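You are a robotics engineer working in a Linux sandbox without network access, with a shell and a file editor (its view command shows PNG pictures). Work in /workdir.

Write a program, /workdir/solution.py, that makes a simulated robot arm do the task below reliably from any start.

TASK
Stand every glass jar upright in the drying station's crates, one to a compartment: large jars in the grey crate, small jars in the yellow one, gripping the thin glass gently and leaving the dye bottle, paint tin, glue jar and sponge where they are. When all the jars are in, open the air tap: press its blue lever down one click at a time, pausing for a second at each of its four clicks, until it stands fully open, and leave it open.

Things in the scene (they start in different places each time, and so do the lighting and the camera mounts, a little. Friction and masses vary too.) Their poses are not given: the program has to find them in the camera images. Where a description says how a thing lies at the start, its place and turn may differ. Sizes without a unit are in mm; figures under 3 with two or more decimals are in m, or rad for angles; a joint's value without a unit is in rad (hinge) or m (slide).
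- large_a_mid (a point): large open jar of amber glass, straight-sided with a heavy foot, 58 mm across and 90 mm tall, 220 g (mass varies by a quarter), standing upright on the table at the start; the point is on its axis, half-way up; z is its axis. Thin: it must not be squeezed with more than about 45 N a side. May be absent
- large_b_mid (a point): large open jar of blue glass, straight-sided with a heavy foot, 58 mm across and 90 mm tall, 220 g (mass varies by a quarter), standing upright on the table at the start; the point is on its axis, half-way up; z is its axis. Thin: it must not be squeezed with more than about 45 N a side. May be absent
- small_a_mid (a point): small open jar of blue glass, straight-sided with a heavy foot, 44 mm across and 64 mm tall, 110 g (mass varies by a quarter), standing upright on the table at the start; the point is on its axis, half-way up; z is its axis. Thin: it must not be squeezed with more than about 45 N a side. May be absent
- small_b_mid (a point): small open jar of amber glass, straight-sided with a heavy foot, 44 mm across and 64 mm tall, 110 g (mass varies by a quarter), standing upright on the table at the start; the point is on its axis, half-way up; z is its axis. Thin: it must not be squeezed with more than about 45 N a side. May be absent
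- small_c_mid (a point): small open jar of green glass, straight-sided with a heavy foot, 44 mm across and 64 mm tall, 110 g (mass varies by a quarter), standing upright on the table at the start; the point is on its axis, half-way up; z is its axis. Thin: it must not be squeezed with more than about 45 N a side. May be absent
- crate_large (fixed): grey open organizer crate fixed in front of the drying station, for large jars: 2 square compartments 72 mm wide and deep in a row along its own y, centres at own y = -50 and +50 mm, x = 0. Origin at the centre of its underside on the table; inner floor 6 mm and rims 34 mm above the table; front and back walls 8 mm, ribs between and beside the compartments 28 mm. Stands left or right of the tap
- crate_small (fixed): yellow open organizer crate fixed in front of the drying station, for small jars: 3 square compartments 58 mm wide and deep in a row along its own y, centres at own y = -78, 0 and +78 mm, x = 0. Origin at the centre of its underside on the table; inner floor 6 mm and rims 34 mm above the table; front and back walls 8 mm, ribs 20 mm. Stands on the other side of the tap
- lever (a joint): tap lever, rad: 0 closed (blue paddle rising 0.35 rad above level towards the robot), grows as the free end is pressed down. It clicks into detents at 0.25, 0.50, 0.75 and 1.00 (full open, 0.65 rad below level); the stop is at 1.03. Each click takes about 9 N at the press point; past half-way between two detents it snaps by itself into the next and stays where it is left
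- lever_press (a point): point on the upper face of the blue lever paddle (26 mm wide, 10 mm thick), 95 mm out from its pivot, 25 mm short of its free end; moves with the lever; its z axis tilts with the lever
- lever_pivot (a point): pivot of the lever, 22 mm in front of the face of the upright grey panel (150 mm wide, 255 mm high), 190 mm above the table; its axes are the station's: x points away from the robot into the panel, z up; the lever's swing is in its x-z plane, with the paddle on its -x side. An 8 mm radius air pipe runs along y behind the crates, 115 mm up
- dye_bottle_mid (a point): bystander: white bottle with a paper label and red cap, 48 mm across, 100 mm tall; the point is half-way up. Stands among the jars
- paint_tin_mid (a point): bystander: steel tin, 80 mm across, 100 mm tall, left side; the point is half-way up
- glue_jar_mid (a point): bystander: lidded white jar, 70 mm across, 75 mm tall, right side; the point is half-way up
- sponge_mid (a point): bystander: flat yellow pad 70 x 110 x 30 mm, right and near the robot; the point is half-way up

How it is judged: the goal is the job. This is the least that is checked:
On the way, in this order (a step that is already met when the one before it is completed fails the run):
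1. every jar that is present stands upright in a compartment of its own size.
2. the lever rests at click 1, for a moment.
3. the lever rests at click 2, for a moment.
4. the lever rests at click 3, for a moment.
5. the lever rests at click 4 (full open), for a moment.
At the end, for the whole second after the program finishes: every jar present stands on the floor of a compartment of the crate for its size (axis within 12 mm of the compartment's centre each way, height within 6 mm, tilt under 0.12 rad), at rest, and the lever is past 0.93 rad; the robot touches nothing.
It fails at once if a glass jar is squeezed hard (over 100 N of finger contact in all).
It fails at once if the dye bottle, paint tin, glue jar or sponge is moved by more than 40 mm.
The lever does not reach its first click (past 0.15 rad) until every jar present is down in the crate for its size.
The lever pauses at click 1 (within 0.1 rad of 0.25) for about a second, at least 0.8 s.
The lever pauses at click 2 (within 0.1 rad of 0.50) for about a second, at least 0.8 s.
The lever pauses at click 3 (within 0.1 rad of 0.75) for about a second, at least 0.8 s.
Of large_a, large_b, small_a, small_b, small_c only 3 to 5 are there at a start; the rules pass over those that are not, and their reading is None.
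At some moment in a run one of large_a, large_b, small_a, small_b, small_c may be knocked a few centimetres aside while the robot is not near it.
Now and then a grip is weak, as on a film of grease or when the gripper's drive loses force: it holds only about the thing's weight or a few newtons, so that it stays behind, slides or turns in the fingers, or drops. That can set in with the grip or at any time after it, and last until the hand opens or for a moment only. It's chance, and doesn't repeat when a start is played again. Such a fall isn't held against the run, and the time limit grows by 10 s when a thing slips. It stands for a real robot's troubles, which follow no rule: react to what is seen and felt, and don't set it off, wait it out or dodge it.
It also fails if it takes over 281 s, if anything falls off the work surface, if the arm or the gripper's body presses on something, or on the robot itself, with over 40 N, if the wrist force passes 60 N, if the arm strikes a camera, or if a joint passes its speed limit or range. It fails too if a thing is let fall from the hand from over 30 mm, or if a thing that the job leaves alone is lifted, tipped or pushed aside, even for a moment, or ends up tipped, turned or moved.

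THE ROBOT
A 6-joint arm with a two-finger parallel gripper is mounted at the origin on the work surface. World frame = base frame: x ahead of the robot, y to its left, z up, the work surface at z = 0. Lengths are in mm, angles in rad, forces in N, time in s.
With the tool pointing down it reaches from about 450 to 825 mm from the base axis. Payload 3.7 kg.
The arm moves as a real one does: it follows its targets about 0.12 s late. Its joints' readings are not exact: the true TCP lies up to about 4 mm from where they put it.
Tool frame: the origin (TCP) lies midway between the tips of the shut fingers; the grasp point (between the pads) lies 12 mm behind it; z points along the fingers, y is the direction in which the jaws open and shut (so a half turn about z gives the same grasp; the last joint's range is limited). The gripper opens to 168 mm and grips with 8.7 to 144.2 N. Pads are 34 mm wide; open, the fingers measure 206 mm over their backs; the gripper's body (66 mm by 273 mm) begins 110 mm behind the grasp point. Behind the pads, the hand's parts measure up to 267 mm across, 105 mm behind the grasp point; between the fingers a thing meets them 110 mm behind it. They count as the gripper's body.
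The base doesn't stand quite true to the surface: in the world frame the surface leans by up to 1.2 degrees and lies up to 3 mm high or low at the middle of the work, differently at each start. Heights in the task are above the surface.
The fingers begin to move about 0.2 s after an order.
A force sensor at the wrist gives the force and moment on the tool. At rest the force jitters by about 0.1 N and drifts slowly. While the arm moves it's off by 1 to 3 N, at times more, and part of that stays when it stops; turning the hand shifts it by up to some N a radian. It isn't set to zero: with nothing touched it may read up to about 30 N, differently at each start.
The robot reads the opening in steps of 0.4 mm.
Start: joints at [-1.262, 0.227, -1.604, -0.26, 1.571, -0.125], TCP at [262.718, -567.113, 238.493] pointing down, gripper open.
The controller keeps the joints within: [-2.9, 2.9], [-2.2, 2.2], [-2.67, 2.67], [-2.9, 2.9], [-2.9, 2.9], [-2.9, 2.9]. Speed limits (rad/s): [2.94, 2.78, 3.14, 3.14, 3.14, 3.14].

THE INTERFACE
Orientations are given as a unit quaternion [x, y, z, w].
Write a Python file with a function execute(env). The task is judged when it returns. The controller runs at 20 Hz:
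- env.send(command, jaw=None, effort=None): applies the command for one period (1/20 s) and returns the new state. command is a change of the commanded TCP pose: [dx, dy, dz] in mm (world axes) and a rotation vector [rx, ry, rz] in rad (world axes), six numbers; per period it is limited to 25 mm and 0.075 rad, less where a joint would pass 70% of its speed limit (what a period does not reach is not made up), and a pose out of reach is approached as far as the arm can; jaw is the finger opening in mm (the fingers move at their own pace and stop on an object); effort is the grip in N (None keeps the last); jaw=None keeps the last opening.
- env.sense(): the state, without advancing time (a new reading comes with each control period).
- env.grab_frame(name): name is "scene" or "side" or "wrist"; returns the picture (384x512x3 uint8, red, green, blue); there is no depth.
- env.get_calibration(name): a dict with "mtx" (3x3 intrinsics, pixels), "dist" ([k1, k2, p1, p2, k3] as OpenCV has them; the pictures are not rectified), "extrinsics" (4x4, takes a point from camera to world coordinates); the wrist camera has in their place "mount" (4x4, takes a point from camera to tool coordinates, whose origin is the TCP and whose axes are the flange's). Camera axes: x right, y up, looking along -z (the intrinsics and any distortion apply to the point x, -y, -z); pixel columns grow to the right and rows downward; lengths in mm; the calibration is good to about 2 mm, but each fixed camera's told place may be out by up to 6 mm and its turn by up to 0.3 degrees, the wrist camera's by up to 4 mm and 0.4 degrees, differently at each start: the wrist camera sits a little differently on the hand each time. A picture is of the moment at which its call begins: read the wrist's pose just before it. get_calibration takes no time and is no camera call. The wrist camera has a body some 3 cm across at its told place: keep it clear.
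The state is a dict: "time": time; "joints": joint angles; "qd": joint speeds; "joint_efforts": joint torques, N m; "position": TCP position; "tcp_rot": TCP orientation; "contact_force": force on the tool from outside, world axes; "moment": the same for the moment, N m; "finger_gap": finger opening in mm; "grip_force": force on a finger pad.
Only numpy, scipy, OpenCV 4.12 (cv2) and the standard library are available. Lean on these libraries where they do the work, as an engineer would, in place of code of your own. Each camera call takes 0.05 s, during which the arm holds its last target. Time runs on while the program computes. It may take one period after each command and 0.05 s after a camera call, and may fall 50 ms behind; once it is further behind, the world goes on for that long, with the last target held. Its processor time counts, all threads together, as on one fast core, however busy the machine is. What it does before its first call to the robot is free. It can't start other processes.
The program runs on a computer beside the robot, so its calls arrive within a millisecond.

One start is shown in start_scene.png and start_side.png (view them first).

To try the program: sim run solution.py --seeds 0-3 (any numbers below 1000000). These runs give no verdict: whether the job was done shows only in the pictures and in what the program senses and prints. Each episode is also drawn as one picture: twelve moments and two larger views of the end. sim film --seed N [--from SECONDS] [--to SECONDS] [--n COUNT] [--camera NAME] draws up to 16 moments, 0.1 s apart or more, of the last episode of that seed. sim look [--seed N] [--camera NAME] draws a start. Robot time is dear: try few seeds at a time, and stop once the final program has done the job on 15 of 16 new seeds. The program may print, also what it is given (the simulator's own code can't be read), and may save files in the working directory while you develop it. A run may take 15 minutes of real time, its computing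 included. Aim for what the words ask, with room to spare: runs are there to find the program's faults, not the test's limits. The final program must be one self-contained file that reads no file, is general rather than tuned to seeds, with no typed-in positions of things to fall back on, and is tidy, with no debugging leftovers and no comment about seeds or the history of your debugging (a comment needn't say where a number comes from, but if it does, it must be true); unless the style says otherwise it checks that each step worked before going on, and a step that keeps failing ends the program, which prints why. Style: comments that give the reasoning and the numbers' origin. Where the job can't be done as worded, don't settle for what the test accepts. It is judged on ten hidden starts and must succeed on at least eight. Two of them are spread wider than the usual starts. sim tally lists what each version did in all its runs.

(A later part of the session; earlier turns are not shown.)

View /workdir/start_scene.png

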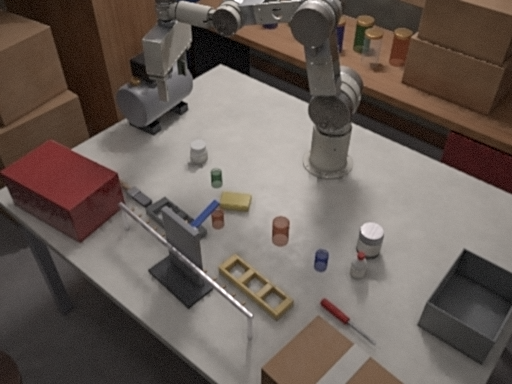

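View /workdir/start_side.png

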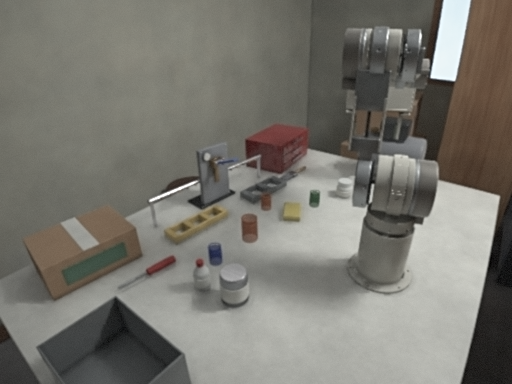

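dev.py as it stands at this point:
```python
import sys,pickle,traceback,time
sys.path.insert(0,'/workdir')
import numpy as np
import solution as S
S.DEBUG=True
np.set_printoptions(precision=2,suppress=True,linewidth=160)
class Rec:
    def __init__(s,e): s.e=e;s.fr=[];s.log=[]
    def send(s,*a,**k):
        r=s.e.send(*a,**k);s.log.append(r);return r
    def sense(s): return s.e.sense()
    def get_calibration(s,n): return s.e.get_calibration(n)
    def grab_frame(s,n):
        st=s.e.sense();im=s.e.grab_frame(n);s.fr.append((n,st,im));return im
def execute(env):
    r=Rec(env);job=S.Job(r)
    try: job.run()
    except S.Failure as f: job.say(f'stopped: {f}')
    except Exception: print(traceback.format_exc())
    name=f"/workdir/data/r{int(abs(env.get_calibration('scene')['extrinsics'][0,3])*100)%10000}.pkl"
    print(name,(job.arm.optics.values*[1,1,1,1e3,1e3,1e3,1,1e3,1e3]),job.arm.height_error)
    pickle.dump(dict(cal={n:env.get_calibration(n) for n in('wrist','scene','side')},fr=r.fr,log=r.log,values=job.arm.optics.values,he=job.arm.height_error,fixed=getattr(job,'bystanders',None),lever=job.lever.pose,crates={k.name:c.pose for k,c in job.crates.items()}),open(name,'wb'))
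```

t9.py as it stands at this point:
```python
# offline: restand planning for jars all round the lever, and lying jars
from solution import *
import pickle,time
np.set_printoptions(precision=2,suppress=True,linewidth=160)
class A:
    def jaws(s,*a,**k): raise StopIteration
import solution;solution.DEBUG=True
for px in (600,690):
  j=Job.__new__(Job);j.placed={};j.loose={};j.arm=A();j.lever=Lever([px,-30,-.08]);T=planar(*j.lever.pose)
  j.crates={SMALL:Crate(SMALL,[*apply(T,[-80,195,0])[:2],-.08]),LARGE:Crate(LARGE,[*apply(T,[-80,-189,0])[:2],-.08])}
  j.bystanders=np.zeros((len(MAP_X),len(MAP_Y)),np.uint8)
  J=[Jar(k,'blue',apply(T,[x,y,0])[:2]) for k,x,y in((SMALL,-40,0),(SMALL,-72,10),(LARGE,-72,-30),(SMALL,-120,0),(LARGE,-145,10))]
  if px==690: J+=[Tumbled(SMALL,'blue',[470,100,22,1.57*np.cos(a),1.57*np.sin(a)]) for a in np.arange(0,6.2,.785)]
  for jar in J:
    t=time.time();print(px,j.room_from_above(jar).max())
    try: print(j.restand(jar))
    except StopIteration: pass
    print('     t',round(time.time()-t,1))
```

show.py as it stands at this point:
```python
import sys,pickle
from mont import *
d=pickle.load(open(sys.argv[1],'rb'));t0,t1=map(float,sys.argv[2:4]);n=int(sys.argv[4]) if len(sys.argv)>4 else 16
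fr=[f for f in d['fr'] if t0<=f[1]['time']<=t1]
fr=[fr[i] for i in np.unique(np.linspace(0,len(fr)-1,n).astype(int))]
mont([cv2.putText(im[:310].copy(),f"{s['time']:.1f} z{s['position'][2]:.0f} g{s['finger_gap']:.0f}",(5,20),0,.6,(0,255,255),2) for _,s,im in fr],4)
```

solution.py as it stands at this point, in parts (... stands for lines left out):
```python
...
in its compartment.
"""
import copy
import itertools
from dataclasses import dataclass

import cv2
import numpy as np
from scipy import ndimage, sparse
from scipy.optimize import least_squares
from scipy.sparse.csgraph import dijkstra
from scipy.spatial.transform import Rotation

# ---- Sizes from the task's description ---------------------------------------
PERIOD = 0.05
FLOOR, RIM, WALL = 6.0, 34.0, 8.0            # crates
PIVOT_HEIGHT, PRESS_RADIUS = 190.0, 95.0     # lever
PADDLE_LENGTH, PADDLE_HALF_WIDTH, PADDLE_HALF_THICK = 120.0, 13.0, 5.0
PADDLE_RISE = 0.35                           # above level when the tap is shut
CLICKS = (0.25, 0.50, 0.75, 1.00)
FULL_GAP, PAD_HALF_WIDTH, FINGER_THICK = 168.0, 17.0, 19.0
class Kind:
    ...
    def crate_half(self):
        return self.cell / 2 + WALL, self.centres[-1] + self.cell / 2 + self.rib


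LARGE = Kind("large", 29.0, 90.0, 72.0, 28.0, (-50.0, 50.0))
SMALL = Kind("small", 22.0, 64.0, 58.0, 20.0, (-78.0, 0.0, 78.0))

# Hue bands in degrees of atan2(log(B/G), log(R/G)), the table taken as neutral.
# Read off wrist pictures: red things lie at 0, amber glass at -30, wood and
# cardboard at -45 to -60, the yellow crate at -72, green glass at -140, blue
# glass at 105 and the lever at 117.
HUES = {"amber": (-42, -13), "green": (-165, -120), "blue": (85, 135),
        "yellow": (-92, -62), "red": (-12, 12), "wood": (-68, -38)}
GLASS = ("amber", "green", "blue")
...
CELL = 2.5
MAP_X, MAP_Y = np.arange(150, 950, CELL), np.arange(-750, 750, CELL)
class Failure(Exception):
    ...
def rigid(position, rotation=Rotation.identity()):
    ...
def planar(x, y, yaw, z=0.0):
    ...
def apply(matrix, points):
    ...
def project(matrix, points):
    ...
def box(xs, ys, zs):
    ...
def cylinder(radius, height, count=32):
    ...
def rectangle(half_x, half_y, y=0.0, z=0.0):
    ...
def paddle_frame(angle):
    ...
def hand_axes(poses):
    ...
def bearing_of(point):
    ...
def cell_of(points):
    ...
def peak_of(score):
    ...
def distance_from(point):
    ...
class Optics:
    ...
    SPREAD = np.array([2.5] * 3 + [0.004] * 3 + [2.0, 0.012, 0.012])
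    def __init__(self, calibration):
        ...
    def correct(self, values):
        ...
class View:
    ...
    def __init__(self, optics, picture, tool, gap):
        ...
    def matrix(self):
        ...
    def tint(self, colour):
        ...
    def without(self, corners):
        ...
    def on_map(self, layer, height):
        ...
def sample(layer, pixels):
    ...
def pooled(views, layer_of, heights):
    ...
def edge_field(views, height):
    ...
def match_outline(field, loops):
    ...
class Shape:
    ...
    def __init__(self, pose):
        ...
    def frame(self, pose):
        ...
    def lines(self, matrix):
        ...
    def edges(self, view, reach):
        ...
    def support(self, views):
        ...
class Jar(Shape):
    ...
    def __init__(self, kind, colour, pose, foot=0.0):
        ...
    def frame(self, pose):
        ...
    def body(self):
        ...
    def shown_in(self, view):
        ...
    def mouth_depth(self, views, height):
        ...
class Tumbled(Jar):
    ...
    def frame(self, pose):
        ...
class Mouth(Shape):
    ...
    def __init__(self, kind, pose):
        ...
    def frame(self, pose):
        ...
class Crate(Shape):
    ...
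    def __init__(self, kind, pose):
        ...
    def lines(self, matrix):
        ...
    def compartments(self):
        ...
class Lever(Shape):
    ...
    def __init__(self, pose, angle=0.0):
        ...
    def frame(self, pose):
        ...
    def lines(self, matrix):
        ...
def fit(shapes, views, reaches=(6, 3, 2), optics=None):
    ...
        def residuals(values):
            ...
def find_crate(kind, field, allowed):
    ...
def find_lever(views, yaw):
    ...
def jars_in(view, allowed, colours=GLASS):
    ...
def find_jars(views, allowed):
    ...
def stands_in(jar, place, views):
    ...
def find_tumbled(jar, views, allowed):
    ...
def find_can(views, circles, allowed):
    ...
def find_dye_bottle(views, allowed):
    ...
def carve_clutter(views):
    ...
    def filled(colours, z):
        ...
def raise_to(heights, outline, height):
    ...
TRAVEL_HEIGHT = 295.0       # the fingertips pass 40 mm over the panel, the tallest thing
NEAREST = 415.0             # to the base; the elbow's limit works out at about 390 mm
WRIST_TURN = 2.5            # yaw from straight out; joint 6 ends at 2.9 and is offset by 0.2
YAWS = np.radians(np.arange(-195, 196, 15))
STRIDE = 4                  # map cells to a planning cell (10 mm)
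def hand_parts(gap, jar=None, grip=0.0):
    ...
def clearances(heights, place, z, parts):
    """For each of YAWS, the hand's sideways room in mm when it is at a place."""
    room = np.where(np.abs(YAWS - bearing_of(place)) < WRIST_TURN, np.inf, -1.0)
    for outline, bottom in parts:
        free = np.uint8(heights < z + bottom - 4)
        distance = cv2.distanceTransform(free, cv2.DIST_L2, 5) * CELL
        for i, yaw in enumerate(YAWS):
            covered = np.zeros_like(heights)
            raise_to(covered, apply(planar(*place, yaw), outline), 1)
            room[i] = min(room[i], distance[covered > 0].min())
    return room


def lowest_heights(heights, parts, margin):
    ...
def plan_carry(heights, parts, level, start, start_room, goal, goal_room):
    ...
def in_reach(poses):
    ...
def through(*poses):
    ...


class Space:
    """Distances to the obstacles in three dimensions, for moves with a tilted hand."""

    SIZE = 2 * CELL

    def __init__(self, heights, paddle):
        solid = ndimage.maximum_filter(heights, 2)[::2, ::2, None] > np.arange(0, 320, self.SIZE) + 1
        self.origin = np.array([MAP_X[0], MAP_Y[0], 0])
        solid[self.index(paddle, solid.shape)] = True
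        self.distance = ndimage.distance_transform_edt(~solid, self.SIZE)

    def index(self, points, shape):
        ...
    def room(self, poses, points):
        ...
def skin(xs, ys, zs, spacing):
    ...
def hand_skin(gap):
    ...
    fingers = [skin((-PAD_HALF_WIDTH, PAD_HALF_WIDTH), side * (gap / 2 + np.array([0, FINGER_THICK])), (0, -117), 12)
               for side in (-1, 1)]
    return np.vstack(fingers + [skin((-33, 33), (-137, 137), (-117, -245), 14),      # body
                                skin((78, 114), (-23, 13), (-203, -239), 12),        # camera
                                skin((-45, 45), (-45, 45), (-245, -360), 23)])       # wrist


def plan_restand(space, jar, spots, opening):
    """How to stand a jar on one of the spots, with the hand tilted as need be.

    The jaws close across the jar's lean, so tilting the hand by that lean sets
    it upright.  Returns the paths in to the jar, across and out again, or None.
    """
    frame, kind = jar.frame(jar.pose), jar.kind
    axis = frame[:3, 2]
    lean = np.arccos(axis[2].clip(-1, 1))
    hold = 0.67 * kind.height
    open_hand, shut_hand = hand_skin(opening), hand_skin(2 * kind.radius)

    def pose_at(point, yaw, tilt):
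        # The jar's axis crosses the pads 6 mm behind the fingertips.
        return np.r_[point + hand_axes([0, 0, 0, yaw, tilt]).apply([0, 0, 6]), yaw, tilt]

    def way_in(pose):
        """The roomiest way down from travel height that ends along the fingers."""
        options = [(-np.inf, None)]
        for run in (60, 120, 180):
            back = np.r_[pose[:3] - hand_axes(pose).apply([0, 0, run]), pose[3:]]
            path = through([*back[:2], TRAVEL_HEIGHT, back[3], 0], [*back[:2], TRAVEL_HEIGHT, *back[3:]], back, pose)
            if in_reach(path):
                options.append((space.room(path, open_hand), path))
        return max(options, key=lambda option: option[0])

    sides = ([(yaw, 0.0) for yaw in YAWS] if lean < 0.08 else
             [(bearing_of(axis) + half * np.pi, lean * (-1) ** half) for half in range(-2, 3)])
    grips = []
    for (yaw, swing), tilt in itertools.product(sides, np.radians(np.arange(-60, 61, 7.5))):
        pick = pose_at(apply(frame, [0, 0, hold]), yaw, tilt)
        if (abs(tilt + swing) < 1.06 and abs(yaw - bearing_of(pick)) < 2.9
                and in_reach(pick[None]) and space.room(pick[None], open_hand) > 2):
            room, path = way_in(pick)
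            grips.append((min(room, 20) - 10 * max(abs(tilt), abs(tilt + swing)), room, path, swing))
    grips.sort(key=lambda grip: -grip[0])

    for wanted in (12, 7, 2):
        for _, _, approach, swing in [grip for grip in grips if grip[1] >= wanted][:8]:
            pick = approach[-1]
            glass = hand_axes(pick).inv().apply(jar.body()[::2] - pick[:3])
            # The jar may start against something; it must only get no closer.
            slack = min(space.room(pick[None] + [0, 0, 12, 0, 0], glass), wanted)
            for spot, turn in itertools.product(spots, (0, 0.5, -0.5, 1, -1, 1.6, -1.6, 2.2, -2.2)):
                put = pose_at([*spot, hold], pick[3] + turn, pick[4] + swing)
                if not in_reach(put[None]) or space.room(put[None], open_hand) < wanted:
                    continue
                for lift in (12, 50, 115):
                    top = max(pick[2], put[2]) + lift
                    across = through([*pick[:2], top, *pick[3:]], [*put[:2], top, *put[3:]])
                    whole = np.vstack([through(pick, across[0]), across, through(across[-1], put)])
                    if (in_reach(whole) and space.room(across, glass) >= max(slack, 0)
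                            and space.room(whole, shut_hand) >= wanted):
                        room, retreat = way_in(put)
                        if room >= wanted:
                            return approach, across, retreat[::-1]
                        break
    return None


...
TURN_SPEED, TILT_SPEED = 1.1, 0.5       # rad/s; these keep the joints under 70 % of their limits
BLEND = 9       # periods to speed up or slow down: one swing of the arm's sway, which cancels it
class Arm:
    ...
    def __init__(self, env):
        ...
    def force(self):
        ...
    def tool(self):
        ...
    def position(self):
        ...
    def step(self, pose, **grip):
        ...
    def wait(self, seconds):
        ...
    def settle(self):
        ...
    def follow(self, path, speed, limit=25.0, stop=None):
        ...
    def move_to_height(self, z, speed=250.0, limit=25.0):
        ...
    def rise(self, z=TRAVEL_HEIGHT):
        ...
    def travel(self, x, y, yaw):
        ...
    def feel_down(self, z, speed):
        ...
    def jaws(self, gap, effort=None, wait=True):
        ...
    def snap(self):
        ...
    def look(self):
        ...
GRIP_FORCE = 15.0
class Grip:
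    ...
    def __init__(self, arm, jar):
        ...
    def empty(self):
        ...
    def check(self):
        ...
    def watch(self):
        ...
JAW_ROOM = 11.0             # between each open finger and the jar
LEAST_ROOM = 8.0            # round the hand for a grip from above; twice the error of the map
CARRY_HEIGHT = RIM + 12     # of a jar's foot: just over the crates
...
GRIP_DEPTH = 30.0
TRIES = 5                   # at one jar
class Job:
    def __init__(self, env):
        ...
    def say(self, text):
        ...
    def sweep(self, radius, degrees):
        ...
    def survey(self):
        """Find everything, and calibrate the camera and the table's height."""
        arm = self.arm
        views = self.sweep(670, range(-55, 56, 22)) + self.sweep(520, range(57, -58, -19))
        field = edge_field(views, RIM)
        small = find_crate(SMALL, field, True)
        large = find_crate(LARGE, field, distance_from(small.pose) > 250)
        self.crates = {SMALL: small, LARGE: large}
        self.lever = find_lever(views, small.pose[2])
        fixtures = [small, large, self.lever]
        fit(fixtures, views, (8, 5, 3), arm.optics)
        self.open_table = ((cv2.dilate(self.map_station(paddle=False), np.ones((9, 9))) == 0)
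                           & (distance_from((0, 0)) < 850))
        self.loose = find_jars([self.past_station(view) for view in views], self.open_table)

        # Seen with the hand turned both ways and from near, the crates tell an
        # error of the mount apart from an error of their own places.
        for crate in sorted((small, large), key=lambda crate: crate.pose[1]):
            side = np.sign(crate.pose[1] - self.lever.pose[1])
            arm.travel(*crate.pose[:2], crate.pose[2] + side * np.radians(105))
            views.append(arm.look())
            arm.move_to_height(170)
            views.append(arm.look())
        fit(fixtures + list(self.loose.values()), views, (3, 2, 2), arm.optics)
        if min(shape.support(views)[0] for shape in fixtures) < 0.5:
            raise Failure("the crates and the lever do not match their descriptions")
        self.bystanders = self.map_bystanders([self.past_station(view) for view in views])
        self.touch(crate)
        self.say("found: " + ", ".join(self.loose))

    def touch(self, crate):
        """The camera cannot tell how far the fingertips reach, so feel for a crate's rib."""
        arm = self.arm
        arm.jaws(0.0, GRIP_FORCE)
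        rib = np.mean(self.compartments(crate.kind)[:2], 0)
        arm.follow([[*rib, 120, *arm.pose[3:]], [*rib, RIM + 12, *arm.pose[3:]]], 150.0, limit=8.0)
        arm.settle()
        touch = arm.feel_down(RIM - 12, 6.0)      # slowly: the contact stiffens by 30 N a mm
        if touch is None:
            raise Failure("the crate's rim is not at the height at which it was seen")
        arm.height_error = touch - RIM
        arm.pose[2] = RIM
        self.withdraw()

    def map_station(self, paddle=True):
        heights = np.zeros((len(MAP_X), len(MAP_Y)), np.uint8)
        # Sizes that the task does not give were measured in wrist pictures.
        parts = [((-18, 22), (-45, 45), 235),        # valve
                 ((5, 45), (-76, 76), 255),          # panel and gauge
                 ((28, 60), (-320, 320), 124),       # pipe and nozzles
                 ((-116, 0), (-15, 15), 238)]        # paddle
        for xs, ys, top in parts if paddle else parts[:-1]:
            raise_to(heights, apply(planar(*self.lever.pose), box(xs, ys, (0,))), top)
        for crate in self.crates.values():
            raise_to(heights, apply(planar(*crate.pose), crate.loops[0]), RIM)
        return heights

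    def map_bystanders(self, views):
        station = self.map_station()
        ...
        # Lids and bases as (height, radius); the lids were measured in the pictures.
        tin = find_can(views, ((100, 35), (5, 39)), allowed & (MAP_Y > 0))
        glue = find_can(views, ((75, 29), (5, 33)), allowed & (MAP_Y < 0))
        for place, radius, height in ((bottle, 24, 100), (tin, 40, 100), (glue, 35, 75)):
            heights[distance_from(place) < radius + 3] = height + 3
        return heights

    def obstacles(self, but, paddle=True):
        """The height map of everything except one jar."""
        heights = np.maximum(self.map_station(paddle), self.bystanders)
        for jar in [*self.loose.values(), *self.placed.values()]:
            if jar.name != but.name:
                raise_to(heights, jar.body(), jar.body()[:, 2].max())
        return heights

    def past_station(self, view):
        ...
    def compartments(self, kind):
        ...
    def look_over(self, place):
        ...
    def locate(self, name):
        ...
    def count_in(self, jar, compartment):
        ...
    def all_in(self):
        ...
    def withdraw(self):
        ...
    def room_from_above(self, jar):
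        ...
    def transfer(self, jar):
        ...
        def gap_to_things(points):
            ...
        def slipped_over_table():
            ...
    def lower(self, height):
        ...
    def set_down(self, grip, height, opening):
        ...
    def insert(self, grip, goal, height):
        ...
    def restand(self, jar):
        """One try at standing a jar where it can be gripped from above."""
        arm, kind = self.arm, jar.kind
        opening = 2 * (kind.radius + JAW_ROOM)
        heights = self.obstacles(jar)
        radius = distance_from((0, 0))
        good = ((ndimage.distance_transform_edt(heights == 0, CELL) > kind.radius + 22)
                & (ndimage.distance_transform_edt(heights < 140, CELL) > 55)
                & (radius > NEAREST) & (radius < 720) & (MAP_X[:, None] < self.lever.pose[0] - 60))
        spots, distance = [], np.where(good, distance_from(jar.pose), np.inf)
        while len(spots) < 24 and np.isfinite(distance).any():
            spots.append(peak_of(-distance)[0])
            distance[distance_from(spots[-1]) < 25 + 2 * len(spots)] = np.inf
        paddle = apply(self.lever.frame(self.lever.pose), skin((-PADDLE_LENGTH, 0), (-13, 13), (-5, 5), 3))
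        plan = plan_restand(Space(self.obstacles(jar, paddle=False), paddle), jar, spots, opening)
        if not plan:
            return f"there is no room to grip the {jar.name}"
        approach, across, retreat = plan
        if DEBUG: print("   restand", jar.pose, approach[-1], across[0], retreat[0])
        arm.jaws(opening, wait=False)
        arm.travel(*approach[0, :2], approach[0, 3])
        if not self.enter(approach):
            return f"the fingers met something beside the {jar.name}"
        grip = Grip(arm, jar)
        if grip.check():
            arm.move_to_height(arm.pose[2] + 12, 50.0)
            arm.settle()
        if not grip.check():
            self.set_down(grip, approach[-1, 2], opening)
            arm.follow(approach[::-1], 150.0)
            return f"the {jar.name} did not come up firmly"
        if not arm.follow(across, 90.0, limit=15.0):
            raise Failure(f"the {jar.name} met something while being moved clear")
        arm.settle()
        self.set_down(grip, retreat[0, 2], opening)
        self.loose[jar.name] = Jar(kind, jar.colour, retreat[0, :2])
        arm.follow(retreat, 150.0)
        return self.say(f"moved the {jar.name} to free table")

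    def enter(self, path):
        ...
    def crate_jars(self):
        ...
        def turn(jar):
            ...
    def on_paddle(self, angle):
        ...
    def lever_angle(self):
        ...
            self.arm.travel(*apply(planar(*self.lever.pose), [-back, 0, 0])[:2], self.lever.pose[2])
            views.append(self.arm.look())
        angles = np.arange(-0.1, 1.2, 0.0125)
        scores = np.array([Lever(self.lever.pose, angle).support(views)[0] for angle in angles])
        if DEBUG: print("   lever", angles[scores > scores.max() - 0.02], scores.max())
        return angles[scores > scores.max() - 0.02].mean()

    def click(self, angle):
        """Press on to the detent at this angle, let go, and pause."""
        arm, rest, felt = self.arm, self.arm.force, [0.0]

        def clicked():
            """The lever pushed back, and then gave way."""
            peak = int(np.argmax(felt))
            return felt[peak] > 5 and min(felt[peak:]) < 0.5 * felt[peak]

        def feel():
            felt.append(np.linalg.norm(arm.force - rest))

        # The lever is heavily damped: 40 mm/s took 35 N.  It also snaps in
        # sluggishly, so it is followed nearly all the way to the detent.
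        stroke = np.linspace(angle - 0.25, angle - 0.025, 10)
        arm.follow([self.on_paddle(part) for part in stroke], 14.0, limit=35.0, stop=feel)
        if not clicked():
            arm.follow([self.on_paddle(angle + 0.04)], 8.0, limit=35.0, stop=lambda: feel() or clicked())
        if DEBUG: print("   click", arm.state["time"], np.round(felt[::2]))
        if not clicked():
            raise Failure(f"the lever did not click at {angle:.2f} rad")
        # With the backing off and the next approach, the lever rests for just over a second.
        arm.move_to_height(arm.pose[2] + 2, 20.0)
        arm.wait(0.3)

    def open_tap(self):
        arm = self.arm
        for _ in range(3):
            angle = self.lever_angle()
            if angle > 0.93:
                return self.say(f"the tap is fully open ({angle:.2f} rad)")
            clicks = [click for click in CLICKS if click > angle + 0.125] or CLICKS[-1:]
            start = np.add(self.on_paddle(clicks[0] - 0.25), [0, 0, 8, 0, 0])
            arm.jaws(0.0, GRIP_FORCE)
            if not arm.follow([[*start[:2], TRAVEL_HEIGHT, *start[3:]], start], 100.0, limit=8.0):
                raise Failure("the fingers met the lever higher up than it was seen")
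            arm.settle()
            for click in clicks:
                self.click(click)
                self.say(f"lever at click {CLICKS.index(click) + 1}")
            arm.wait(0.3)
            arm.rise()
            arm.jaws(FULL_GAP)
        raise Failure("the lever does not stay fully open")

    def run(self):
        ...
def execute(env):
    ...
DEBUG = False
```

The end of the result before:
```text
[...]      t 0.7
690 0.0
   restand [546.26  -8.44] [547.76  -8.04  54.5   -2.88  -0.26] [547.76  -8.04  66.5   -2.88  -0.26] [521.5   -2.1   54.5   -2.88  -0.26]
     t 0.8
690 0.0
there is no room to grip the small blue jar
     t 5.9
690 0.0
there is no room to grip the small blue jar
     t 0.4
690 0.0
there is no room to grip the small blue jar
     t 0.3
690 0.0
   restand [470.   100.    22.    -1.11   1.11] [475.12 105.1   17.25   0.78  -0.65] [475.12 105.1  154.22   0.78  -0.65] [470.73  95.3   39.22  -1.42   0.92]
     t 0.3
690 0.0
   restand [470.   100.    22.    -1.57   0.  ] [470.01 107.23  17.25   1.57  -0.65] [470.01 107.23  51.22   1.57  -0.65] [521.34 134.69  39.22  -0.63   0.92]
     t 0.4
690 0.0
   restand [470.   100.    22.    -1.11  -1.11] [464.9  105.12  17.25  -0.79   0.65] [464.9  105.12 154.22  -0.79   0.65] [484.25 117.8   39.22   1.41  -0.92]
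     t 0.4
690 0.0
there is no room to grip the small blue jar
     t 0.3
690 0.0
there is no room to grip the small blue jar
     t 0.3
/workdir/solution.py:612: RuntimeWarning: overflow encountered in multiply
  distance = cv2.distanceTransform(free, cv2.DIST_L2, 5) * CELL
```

```bash
cd /workdir; python3 - <<'E'
s=open('solution.py').read()
def rep(a,b):
    global s
    assert s.count(a)>=1,a
    s=s.replace(a,b)
rep("cv2.distanceTransform(free, cv2.DIST_L2, 5) * CELL\n        for i, yaw","cv2.distanceTransform(free, cv2.DIST_L2, 5).clip(0, 100) * CELL\n        for i, yaw")
rep("def plan_restand(space, jar, spots, opening):","def plan_restand(space, jar, spots, opening, upright):")
rep('''    it upright.  Returns the paths in to the jar, across and out again, or None.
''','''    it upright.  If `upright` is false, a lying jar is only laid down again across
    the arm's reach, where the wrist can tilt furthest.  Returns the paths in to
    the jar, across and out again, or None.
''')
rep("lean * (-1) ** half) for half","upright * lean * (-1) ** half) for half")
rep('''                put = pose_at([*spot, hold], pick[3] + turn, pick[4] + swing)
''','''                if not upright and abs(np.cos(pick[3] + turn - bearing_of(spot))) > 0.3:
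                    continue
                put = pose_at([*spot, hold if upright else kind.radius], pick[3] + turn, pick[4] + swing)
''')
rep("(0, 0.5, -0.5, 1, -1, 1.6, -1.6, 2.2, -2.2)","sorted(np.arange(-3, 3.1, 0.5), key=abs)")
rep("def __init__(self, heights, paddle):","def __init__(self, heights, overhang):")
rep("self.index(paddle, solid.shape)","self.index(overhang, solid.shape)")
rep('''    def map_station(self, paddle=True):
        heights = np.zeros((len(MAP_X), len(MAP_Y)), np.uint8)
        # Sizes that the task does not give were measured in wrist pictures.
        parts = [((-18, 22), (-45, 45), 235),        # valve
                 ((5, 45), (-76, 76), 255),          # panel and gauge
                 ((28, 60), (-320, 320), 124),       # pipe and nozzles
                 ((-116, 0), (-15, 15), 238)]        # paddle
        for xs, ys, top in parts if paddle else parts[:-1]:
            raise_to(heights, apply(planar(*self.lever.pose), box(xs, ys, (0,))), top)
''','''    def map_station(self, overhang=True):
        """The station's height map, with or without the parts that a jar can stand under."""
        heights = np.zeros((len(MAP_X), len(MAP_Y)), np.uint8)
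        for xs, ys, (_, top) in (PANEL, PIPE, VALVE, PADDLE) if overhang else (PANEL, PIPE):
            raise_to(heights, apply(planar(*self.lever.pose), box(xs, ys, (0,))), top)
''')
rep('''# Hue bands''','''# Boxes round the station's parts as x, y and z spans from the table under the
# pivot.  What the task does not give was measured in pictures.
PANEL = (5, 45), (-76, 76), (0, 255)         # with its gauge
PIPE = (28, 60), (-320, 320), (0, 124)       # with its nozzles
VALVE = (-18, 22), (-45, 45), (100, 235)
PADDLE = (-116, 0), (-15, 15), (185, 238)    # when shut

# Hue bands''')
rep("paddle=False","overhang=False");rep("but, paddle=True","but, overhang=True");rep("self.map_station(paddle)","self.map_station(overhang)")
rep('''        paddle = apply(self.lever.frame(self.lever.pose), skin((-PADDLE_LENGTH, 0), (-13, 13), (-5, 5), 3))
        plan = plan_restand(Space(self.obstacles(jar, overhang=False), paddle), jar, spots, opening)
''','''        space = Space(self.obstacles(jar, overhang=False), np.vstack([
            apply(self.lever.frame(self.lever.pose), skin(*zip(*Lever.corners[[0, -1]]), 3)),
            apply(planar(*self.lever.pose), skin(*VALVE, 4))]))
        plan = plan_restand(space, jar, spots, opening, upright=True)
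        if not plan and abs(jar.frame(jar.pose)[2, 2]) < 0.3:
            plan = plan_restand(space, jar, spots, opening, upright=False)
''')
open('solution.py','w').write(s)
E
sed -i 's/(SMALL,-40,0),/(SMALL,-40,0),(SMALL,-55,0),/' t9.py; OMP_NUM_THREADS=1 python3 t9.py; sim run dev.py --seeds 0,2
```

```text
600 0.0
   restand [560.13 -26.8 ] [563.8  -30.48  39.88  -0.79   1.05] [563.8  -30.48  51.88  -0.79   1.05] [441.39  24.92  39.88  -1.79   1.05]
     t 0.6
600 0.0
   restand [545.18 -25.6 ] [548.85 -21.93  39.88  -2.36  -1.05] [548.85 -21.93  51.88  -2.36  -1.05] [443.96  34.99  39.88  -1.86  -1.05]
     t 0.6
600 0.0
   restand [529.03 -14.28] [531.61 -11.7   38.12  -2.36  -0.65] [531.61 -11.7   50.12  -2.36  -0.65] [431.03   1.    38.12  -1.86  -0.65]
     t 0.6
600 0.0
   restand [525.83 -54.15] [527.95 -52.03  55.1   -2.36  -0.52] [527.95 -52.03  67.1   -2.36  -0.52] [425.84 -29.62  55.1   -1.86  -0.52]
     t 0.6
600 0.0
   restand [480.38 -20.41] [482.01 -18.79  37.34  -2.36  -0.39] [482.01 -18.79  49.34  -2.36  -0.39] [428.15 -15.3   37.34  -1.86  -0.39]
     t 0.7
600 0.0
   restand [456.26  -8.44] [457.04  -9.79  54.5   -1.05   0.26] [457.04  -9.79  66.5   -1.05   0.26] [438.28  23.66  54.5   -1.05   0.26]
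     t 0.6
690 0.0
   restand [650.13 -26.8 ] [654.89 -26.8   39.23   0.     0.92] [654.89 -26.8   51.23   0.     0.92] [535.07  34.01  39.23   1.     0.92]
     t 0.5
690 0.0
   restand [635.18 -25.6 ] [638.34 -23.78  38.12  -2.62  -0.65] [638.34 -23.78  50.12  -2.62  -0.65] [534.4   33.12  38.12  -2.12  -0.65]
     t 0.6
690 0.0
   restand [619.03 -14.28] [622.03 -11.28  38.64  -2.36  -0.79] [622.03 -11.28  50.64  -2.36  -0.79] [533.69  34.07  38.64  -1.86  -0.79]
     t 0.7
690 0.0
   restand [615.83 -54.15] [618.43 -52.65  55.1   -2.62  -0.52] [618.43 -52.65  67.1   -2.62  -0.52] [516.56 -29.94  55.1   -2.12  -0.52]
     t 0.9
690 0.0
   restand [570.38 -20.41] [572.01 -18.79  37.34  -2.36  -0.39] [572.01 -18.79  49.34  -2.36  -0.39] [519.12 -15.88  37.34  -2.36  -0.39]
     t 0.8
690 0.0
   restand [546.26  -8.44] [547.76  -8.04  54.5   -2.88  -0.26] [547.76  -8.04  66.5   -2.88  -0.26] [521.5   -2.1   54.5   -2.88  -0.26]
     t 1.0
690 0.0
   restand [470.   100.    22.     1.57   0.  ] [470.    94.32  19.01   1.57   1.05] [470.    94.32  49.68   1.57   1.05] [539.78 178.75  37.68  -0.43  -0.52]
     t 7.2
690 0.0
   restand [470.   100.    22.     1.11   1.11] [477.69  92.3   16.01  -0.79   0.  ] [477.69  92.3   28.01  -0.79   0.  ] [470.   100.    16.    -1.29   0.  ]
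     t 0.5
690 0.0
   restand [470.   100.    22.     0.     1.57] [480.88  99.99  16.01  -0.     0.  ] [480.88  99.99  28.01  -0.     0.  ] [470.  100.   16.   -1.5   0. ]
     t 0.3
690 0.0
   restand [470.   100.    22.    -1.11   1.11] [475.12 105.1   17.25   0.78  -0.65] [475.12 105.1  154.22   0.78  -0.65] [471.65  95.54  39.22  -1.22   0.92]
     t 0.3
690 0.0
   restand [470.   100.    22.    -1.57   0.  ] [470.01 107.23  17.25   1.57  -0.65] [470.01 107.23 154.22   1.57  -0.65] [470.66  95.29  39.22  -1.43   0.92]
     t 0.3
690 0.0
   restand [470.   100.    22.    -1.11  -1.11] [464.9  105.12  17.25  -0.79   0.65] [464.9  105.12 154.22  -0.79   0.65] [468.33  95.54  39.22   1.21  -0.92]
     t 0.4
690 0.0
   restand [470.   100.    22.    -0.    -1.57] [459.12 100.03  16.01  -0.     0.  ] [459.12 100.03  28.01  -0.     0.  ] [470.  100.   16.   -1.5   0. ]
     t 0.4
690 0.0
   restand [470.   100.    22.     1.11  -1.11] [460.66  90.71  16.47  -2.36   0.39] [460.66  90.71  28.47  -2.36   0.39] [470.48  97.76  16.46  -1.36   0.39]
     t 0.4
seed 0: stopped at 182.55 s: the program stopped with an error, or used up its computing time (182.55 s, 5.75 s of it while the program computed)
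  peaks (forces smoothed over 0.04 s; joint_speed as a share of its limit): {'wrist_N': 31.09, 'joint_speed': 0.39}
  printed:
    Traceback (most recent call last):
      File "/workdir/dev.py", line 22, in execute
        pickle.dump(dict(cal={n:env.get_calibration(n) for n in('wrist','scene','side')},fr=r.fr,log=r.log,values=job.arm.optics.values,he=job.arm.height_error,fixed=getattr(job,'bystanders',None),lever=job.lever.pose,crates={k.name:c.pose for k,c in job.crates.items()}),open(name,'wb'))
        ~~~~~~~~~~~^^^^^^^^^^^^^^^^^^^^^^^^^^^^^^^^^^^^^^^^^^^^^^^^^^^^^^^^^^^^^^^^^^^^^^^^^^^^^^^^^^^^^^^^^^^^^^^^^^^^^^^^^^^^^^^^^^^^^^^^^^^^^^^^^^^^^^^^^^^^^^^^^^^^^^^^^^^^^^^^^^^^^^^^^^^^^^^^^^^^^^^^^^^^^^^^^^^^^^^^^^^^^^^^^^^^^^^^^^^^^^^^^^^^^^^^^^^^^^^^^^^^^^^^^^^^^^^^^^^^^^^^^^^^^
    OSError: [Errno 27] File too large
      38.5 s  found: large amber jar, small blue jar, small amber jar, large blue jar, small green jar
       plan large amber jar [ 478.64 -141.64] [1.57 1.57] 40.0 46.0
       lowered 1.0793954975037536
       mouth large amber jar [0.76 0.14 1.48] (np.float64(1.0), np.int64(64)) 0.3754933
      59.0 s  the large amber jar stands in its crate
      61.7 s  the large blue jar is 51 mm from where it was
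       plan small amber jar [460.1  106.38] [2.09 1.83] 27.461246490478516 46.0
       lowered 1.7448190576256266
       mouth small amber jar [ 0.34 -0.68 -1.13] (np.float64(1.0), np.int64(64)) 0.17792182
      81.1 s  the small amber jar stands in its crate
       plan small green jar [430.39  14.74] [2.09 1.83] 35.4844970703125 46.0
       lowered 1.9676188531123842
       mouth small green jar [ 0.39 -0.89 -1.92] (np.float64(1.0), np.int64(64)) 0.16523664
     101.8 s  the small green jar stands in its crate
       plan small blue jar [ 484.12 -220.75] [0.26 1.83] 33.4844970703125 46.0
       lowered 1.9052975106784444
       mouth small blue jar [ 0.13 -0.15 -0.32] (np.float64(1.0), np.int64(64)) 0.2588146
     125.2 s  the small blue jar stands in its crate
       plan large blue jar [315.37 329.25] [-0.79  0.79] 8.992250442504883 113.0
       lowered 1.680362442005162
       mouth large blue jar [ 2.12 -0.23  0.5 ] (np.float64(1.0), np.int64(64)) 0.52476823
     149.4 s  the large blue jar stands in its crate
       mouth large amber jar [-0.02 -2.52 -0.35] (np.float64(0.9921875), np.int64(128)) 0.32383984
       mouth small amber jar [ 0.3  -2.38 -0.2 ] (np.float64(0.984375), np.int64(128)) 0.20830439
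       mouth small green jar [ 0.13 -1.34  0.63] (np.float64(1.0), np.int64(151)) 0.19407384
       mouth small blue jar [ 0.27 -2.27 -0.37] (np.float64(0.96875), np.int64(128)) 0.29490042
       mouth large blue jar [ 0.17 -1.9  -0.47] (np.float64(0.9936708860759493), np.int64(158)) 0.45000988
       lever [-0.03 -0.01 -0.    0.01  0.02  0.04] 0.975609756097561
       click 168.05 [ 0.  0.  0.  0.  0.  0.  1.  0.  0.  0.  1.  9. 12. 14. 16. 18. 20. 21. 21. 19. 16. 13. 11.  8.  6.  4.  2.  0.]
     168.9 s  lever at click 1
       click 171.15 [ 0.  0.  0.  0.  0.  1.  0.  0.  7. 11. 14. 17. 19. 21. 22. 21. 20. 18. 21. 19. 14.  8.  3.]
     172.0 s  lever at click 2
       click 173.95 [ 0.  0.  0.  0.  1.  1.  0.  3. 15. 21. 26. 30. 31. 31. 28. 23. 18. 12.  6.  2.]
     174.8 s  lever at click 3
       click 176.7 [ 0.  0.  0.  0.  1.  1.  0.  9. 17. 23. 26. 28. 28. 26. 22. 17. 12.  7.  5.  2.]
     177.6 s  lever at click 4
       lever [0.99 1.   1.01] 1.0
     182.5 s  the tap is fully open (1.00 rad)
    /workdir/data/r7651.pkl [-0.34 -1.52 -0.47  6.83  3.82 10.48  2.53  9.79  4.78] -2.3171516480847956
seed 2: ran (38.92 s, 3.57 s of it while the program computed)
  peaks (forces smoothed over 0.04 s; joint_speed as a share of its limit): {'wrist_N': 36.4, 'joint_speed': 0.4}
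  printed:
      37.6 s  stopped: the hand caught on something on its way up
    /workdir/data/r9071.pkl [-0.1  -3.39 -1.51  0.86 -2.62  3.31 -0.11 14.11  1.38] -3.1084580733272595
seed 0 drawn, picture: /workdir/pics/film_11_0.png
seed 2 drawn, picture: /workdir/pics/film_11_2.png
2 run
```

```bash
cd /workdir; cat > ed.py <<'E'
class Ed:
    def __init__(s,f='solution.py'): s.f=f;s.s=open(f).read()
    def __call__(s,a,b):
        assert s.s.count(a)>=1,a
        s.s=s.s.replace(a,b)
    def save(s): open(s.f,'w').write(s.s)
E
python3 - <<'E'
from ed import *
r=Ed()
r("RIM + 12, *arm.pose[3:]]], 150.0","RIM + 11, *arm.pose[3:]]], 150.0")
r("arm.feel_down(RIM - 12, 6.0)","arm.feel_down(RIM - 12, 4.0)")
r('''        arm.pose[2] = RIM
''','''        arm.pose[2] = RIM
        arm.move_to_height(RIM + 5, limit=np.inf)
''')
r('''    def click(self, angle):
        """Press on to the detent at this angle, let go, and pause."""
        arm, rest, felt = self.arm, self.arm.force, [0.0]
''','''    def click(self, angle, rest):
        """Press on to the detent at this angle; `rest` is the wrist's reading in free air."""
        arm, felt = self.arm, [0.0]
''')
r('''        # With the backing off and the next approach, the lever rests for just over a second.
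        arm.move_to_height(arm.pose[2] + 2, 20.0)
        arm.wait(0.3)
''','')
r('''            for click in clicks:
                self.click(click)
''','''            rest = arm.force
            for click in clicks:
                self.click(click, rest)
''')
r('''+ 1}")
            arm.wait(0.3)
''','''+ 1}")
                arm.wait(1.0)
''')
r("for part in stroke], 14.0","for part in stroke], 12.0")
r.save()
r=Ed('dev.py')
r("fr=r.fr,","fr=[(n,s,cv2.imencode('.png',im) [1] if s['finger_gap']>62 else cv2.imencode('.jpg',im,[1,95])[1]) for n,s,im in r.fr],")
r("import numpy as np","import numpy as np,cv2");r.save()
r=Ed('show.py');r("im[:310].copy()","cv2.imdecode(im,1)[:310].copy()");r.save()
E
sim run dev.py --seeds 2,1,13
```

View /workdir/pics/film_11_0.png

```text
seed 2: ran (178.29 s, 6.59 s of it while the program computed)
  peaks (forces smoothed over 0.04 s; joint_speed as a share of its limit): {'wrist_N': 31.56, 'joint_speed': 0.41}
  printed:
      39.9 s  found: small amber jar, large blue jar, small green jar, small blue jar
       plan small green jar [370.6  320.66] [2.36 2.36] 38.49999237060547 46.0
       lowered 1.8330328085929324
       mouth small green jar [-3.9  -0.45 -0.78] (np.float64(0.984375), np.int64(64)) 0.16336751
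      59.4 s  the small green jar stands in its crate
       plan large blue jar [422.79 150.52] [0.   0.26] 47.437992095947266 46.0
       lowered 1.5168767994632475
       mouth large blue jar [-0.95 -0.64 -3.16] (np.float64(1.0), np.int64(64)) 0.41307607
      81.4 s  the large blue jar stands in its crate
       plan small amber jar [ 439.16 -412.97] [ 0.26 -1.31] 33.97674560546875 46.0
       held 96.2167 0.5 1.0 43.67 14.992402195930481
       lowered 1.3245855789668468
      99.1 s  the small amber jar slipped or met something on the way
     101.9 s  the small amber jar is 14 mm from where it was
       plan small amber jar [430.6    4.94] [2.36 1.83] 23.476749420166016 46.0
       lowered 1.5558894385244884
       mouth small amber jar [-0.44 -1.27 -2.7 ] (np.float64(1.0), np.int64(64)) 0.22172154
     119.9 s  the small amber jar stands in its crate
       restand [537.66 -24.59] [540.24 -22.01  38.12  -2.36  -0.65] [540.24 -22.01  50.12  -2.36  -0.65] [443.53  -4.    38.12  -1.86  -0.65]
       lowered 1.368592021340639
     141.3 s  moved the small blue jar to free table
       plan small blue jar [441.5  -7. ] [2.36 1.83] 8.992250442504883 46.0
       lowered 1.470053301311168
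       mouth small blue jar [-0.71 -0.67 -1.77] (np.float64(1.0), np.int64(64)) 0.25029182
     161.3 s  the small blue jar stands in its crate
       mouth small green jar [-4.41  3.37  0.4 ] (np.float64(0.9308176100628931), np.int64(159)) 0.15184231
       mouth large blue jar [-0.96 -0.48 -0.92] (np.float64(1.0), np.int64(112)) 0.3907699
       mouth small amber jar [-0.52 -0.94  0.26] (np.float64(0.9807692307692307), np.int64(156)) 0.20470366
       mouth small blue jar [-1.5  -2.12 -3.55] (np.float64(1.0), np.int64(64)) 0.18821958
       lever [0.2  0.21] 0.9743589743589743
     176.5 s  stopped: the fingers met the lever higher up than it was seen
    /workdir/data/r9071.pkl [-0.09 -3.45 -1.53  0.74 -2.63  3.31 -0.11 14.1   1.45] -3.0529389038382817
seed 1: ran (206.62 s, 7.22 s of it while the program computed)
  peaks (forces smoothed over 0.04 s; joint_speed as a share of its limit): {'wrist_N': 28.29, 'joint_speed': 0.4}
  printed:
      40.4 s  found: large blue jar, small blue jar, small green jar, small amber jar, large amber jar
       plan small amber jar [547.38 431.14] [0.52 0.26] 32.461246490478516 46.0
       lowered 1.2393056054782647
       mouth small amber jar [-1.64 -1.58 -6.45] (np.float64(0.953125), np.int64(64)) 0.13230993
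      58.5 s  the small amber jar stands in its crate
      61.1 s  the small blue jar is 66 mm from where it was
       plan large blue jar [ 468.38 -471.21] [1.57 1.57] 58.422489166259766 46.0
       lowered 2.2165123478356747
       mouth large blue jar [ 0.33 -0.23  0.71] (np.float64(1.0), np.int64(64)) 0.3999849
      80.6 s  the large blue jar stands in its crate
       plan small blue jar [ 429.38 -228.29] [0.79 1.31] 38.445743560791016 46.0
       lowered 2.2087291073132675
       mouth small blue jar [-0.01  0.15  1.58] (np.float64(1.0), np.int64(64)) 0.17833903
     104.7 s  the small blue jar stands in its crate
       plan large amber jar [451.91 303.53] [0.52 1.05] 52.44573974609375 46.0
       lowered 1.4608045872044784
       mouth large amber jar [-0.21 -1.17 -1.95] (np.float64(1.0), np.int64(64)) 0.28295955
     126.8 s  the large amber jar stands in its crate
       restand [521.83  -9.18] [522.59  -8.97  36.93  -2.88  -0.13] [522.59  -8.97  48.93  -2.88  -0.13] [513.26  -9.8   36.93  -2.88  -0.13]
       lowered 0.9684634800994516
     144.6 s  moved the small green jar to free table
       plan small green jar [512.34 -10.86] [-2.36  2.09] 12.49224853515625 46.0
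       lowered 1.5075439641553388
       mouth small green jar [-3.29 -0.84 -2.16] (np.float64(0.9375), np.int64(64)) 0.18358123
     170.8 s  the small green jar stands in its crate
       mouth small amber jar [ 0.1  -0.76  0.73] (np.float64(0.9609375), np.int64(128)) 0.15603688
       mouth large blue jar [-0.26 -1.32 -0.46] (np.float64(0.9921875), np.int64(128)) 0.355057
       mouth small blue jar [-0.46 -0.81  0.26] (np.float64(0.975), np.int64(160)) 0.1491068
       mouth large amber jar [-0.38 -0.71  0.08] (np.float64(1.0), np.int64(154)) 0.29251856
       mouth small green jar [-0.11 -2.02 -0.4 ] (np.float64(0.9609375), np.int64(128)) 0.11449017
       lever [-0.03 -0.01] 0.9878048780487805
       click 189.7167 [ 0.  0.  0.  0.  0.  0.  0.  0.  0.  0.  0.  2.  8. 11. 12. 14. 15. 17. 18. 18. 19. 17. 15. 12.  9.  7.  5.  4.  3.  1.  0.  0.]
     189.7 s  lever at click 1
       click 193.0667 [ 0.  0.  0.  0.  0.  0.  0.  7. 10. 12. 15. 16. 18. 19. 19. 19. 17. 18. 19. 16. 13.  9.  4.  1.]
     193.1 s  lever at click 2
       click 196.0667 [ 0.  0.  0.  0.  0.  0.  7. 14. 19. 23. 26. 28. 28. 27. 23. 19. 14. 10.  6.  2.  0.]
     196.1 s  lever at click 3
       click 199.0667 [ 0.  0.  0.  0.  0.  0.  8. 14. 18. 22. 24. 25. 25. 23. 19. 15. 11.  8.  5.  2.  0.]
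     199.1 s  lever at click 4
       lever [1.   1.01 1.02] 1.0
     204.7 s  the tap is fully open (1.01 rad)
    /workdir/data/r1.pkl [ 3.54  0.08 -2.5   7.19 -0.01  8.92 -0.43 -2.17 22.7 ] -4.373226381584892
seed 13: ran (159.98 s, 5.88 s of it while the program computed)
  peaks (forces smoothed over 0.04 s; joint_speed as a share of its limit): {'wrist_N': 28.59, 'joint_speed': 0.39}
  printed:
      40.5 s  found: large amber jar, small green jar, large blue jar, small blue jar
       plan large amber jar [526.2  -31.81] [0.   0.26] 17.5 46.0
       held 48.3833 0.5 0.4642857142857143 57.565 14.997345507144928
       held 49.3333 0.6428571428571429 0.4642857142857143 57.565 14.998635202646255
       held 49.5833 0.6428571428571429 0.4642857142857143 57.565 14.998554289340973
       held 49.8333 0.7857142857142857 0.4642857142857143 57.565 14.998498857021332
       held 50.0833 0.7142857142857143 0.4642857142857143 57.565 14.99840497970581
       held 50.3333 0.75 0.4642857142857143 57.565 14.998436272144318
       held 50.5833 0.7142857142857143 0.4642857142857143 57.565 14.997441619634628
       held 50.8333 0.7142857142857143 0.4642857142857143 57.565 14.992325752973557
       lowered 1.1086830715742337
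       mouth large amber jar [-0.6  -0.32 -2.9 ] (np.float64(0.984375), np.int64(64)) 0.19208503
      60.2 s  the large amber jar stands in its crate
       plan small green jar [471.38  36.2 ] [2.09 2.09] 52.930240631103516 46.0
       lowered 1.6945754884509014
       mouth small green jar [-0.16 -1.45 -3.16] (np.float64(1.0), np.int64(64)) 0.1109936
      82.4 s  the small green jar stands in its crate
       plan small blue jar [363.33 298.84] [1.83 1.83] 45.945743560791016 46.0
       lowered 2.1113502027966646
       mouth small blue jar [-0.23 -1.68 -4.45] (np.float64(1.0), np.int64(64)) 0.14124748
     101.8 s  the small blue jar stands in its crate
       plan large blue jar [495.76 453.89] [0.26 1.05] 44.468994140625 46.0
       lowered 1.4858793570049045
       mouth large blue jar [-0.41 -1.08 -2.9 ] (np.float64(1.0), np.int64(64)) 0.34924173
     123.9 s  the large blue jar stands in its crate
       mouth large amber jar [ 0.72  4.36 -3.14] (np.float64(0.953125), np.int64(128)) 0.2939019
       mouth small green jar [-0.67 -0.85 -0.4 ] (np.float64(0.96875), np.int64(128)) 0.116924524
       mouth small blue jar [-1.02 -0.45  0.02] (np.float64(0.9875), np.int64(160)) 0.16625626
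       mouth large blue jar [-0.32 -0.43 -0.37] (np.float64(0.993421052631579), np.int64(152)) 0.33720776
       lever [-0.03 -0.01 -0.  ] 0.975609756097561
       click 143.1833 [ 0.  0.  0.  0.  0.  0.  0.  0.  0.  0.  0.  1.  8. 10. 12. 14. 16. 17. 18. 19. 19. 18. 16. 13. 10.  8.  6.  5.  4.  2.  1.  0.]
     143.2 s  lever at click 1
       click 146.5333 [ 0.  0.  0.  0.  0.  1.  0.  7. 10. 13. 15. 17. 19. 20. 20. 19. 17. 17. 19. 16. 13.  9.  5.  1.]
     146.5 s  lever at click 2
       click 149.5333 [ 0.  0.  0.  0.  0.  0.  7. 14. 19. 24. 27. 29. 29. 27. 24. 19. 14. 10.  6.  3.  0.]
     149.5 s  lever at click 3
       click 152.5333 [ 0.  1.  0.  1.  0.  0.  9. 15. 19. 22. 25. 25. 25. 23. 19. 14. 10.  7.  5.  3.  1.]
     152.5 s  lever at click 4
       lever [1.   1.01 1.02] 1.0
     158.2 s  the tap is fully open (1.01 rad)
    /workdir/data/r1545.pkl [-1.52 -0.53 -0.23 -0.88 -3.17  5.05  0.57  4.99 16.99] -4.552310575363109
seed 1 drawn, picture: /workdir/pics/film_14_1.png
seed 2 drawn, picture: /workdir/pics/film_14_2.png
seed 13 drawn, picture: /workdir/pics/film_14_13.png
3 run
```

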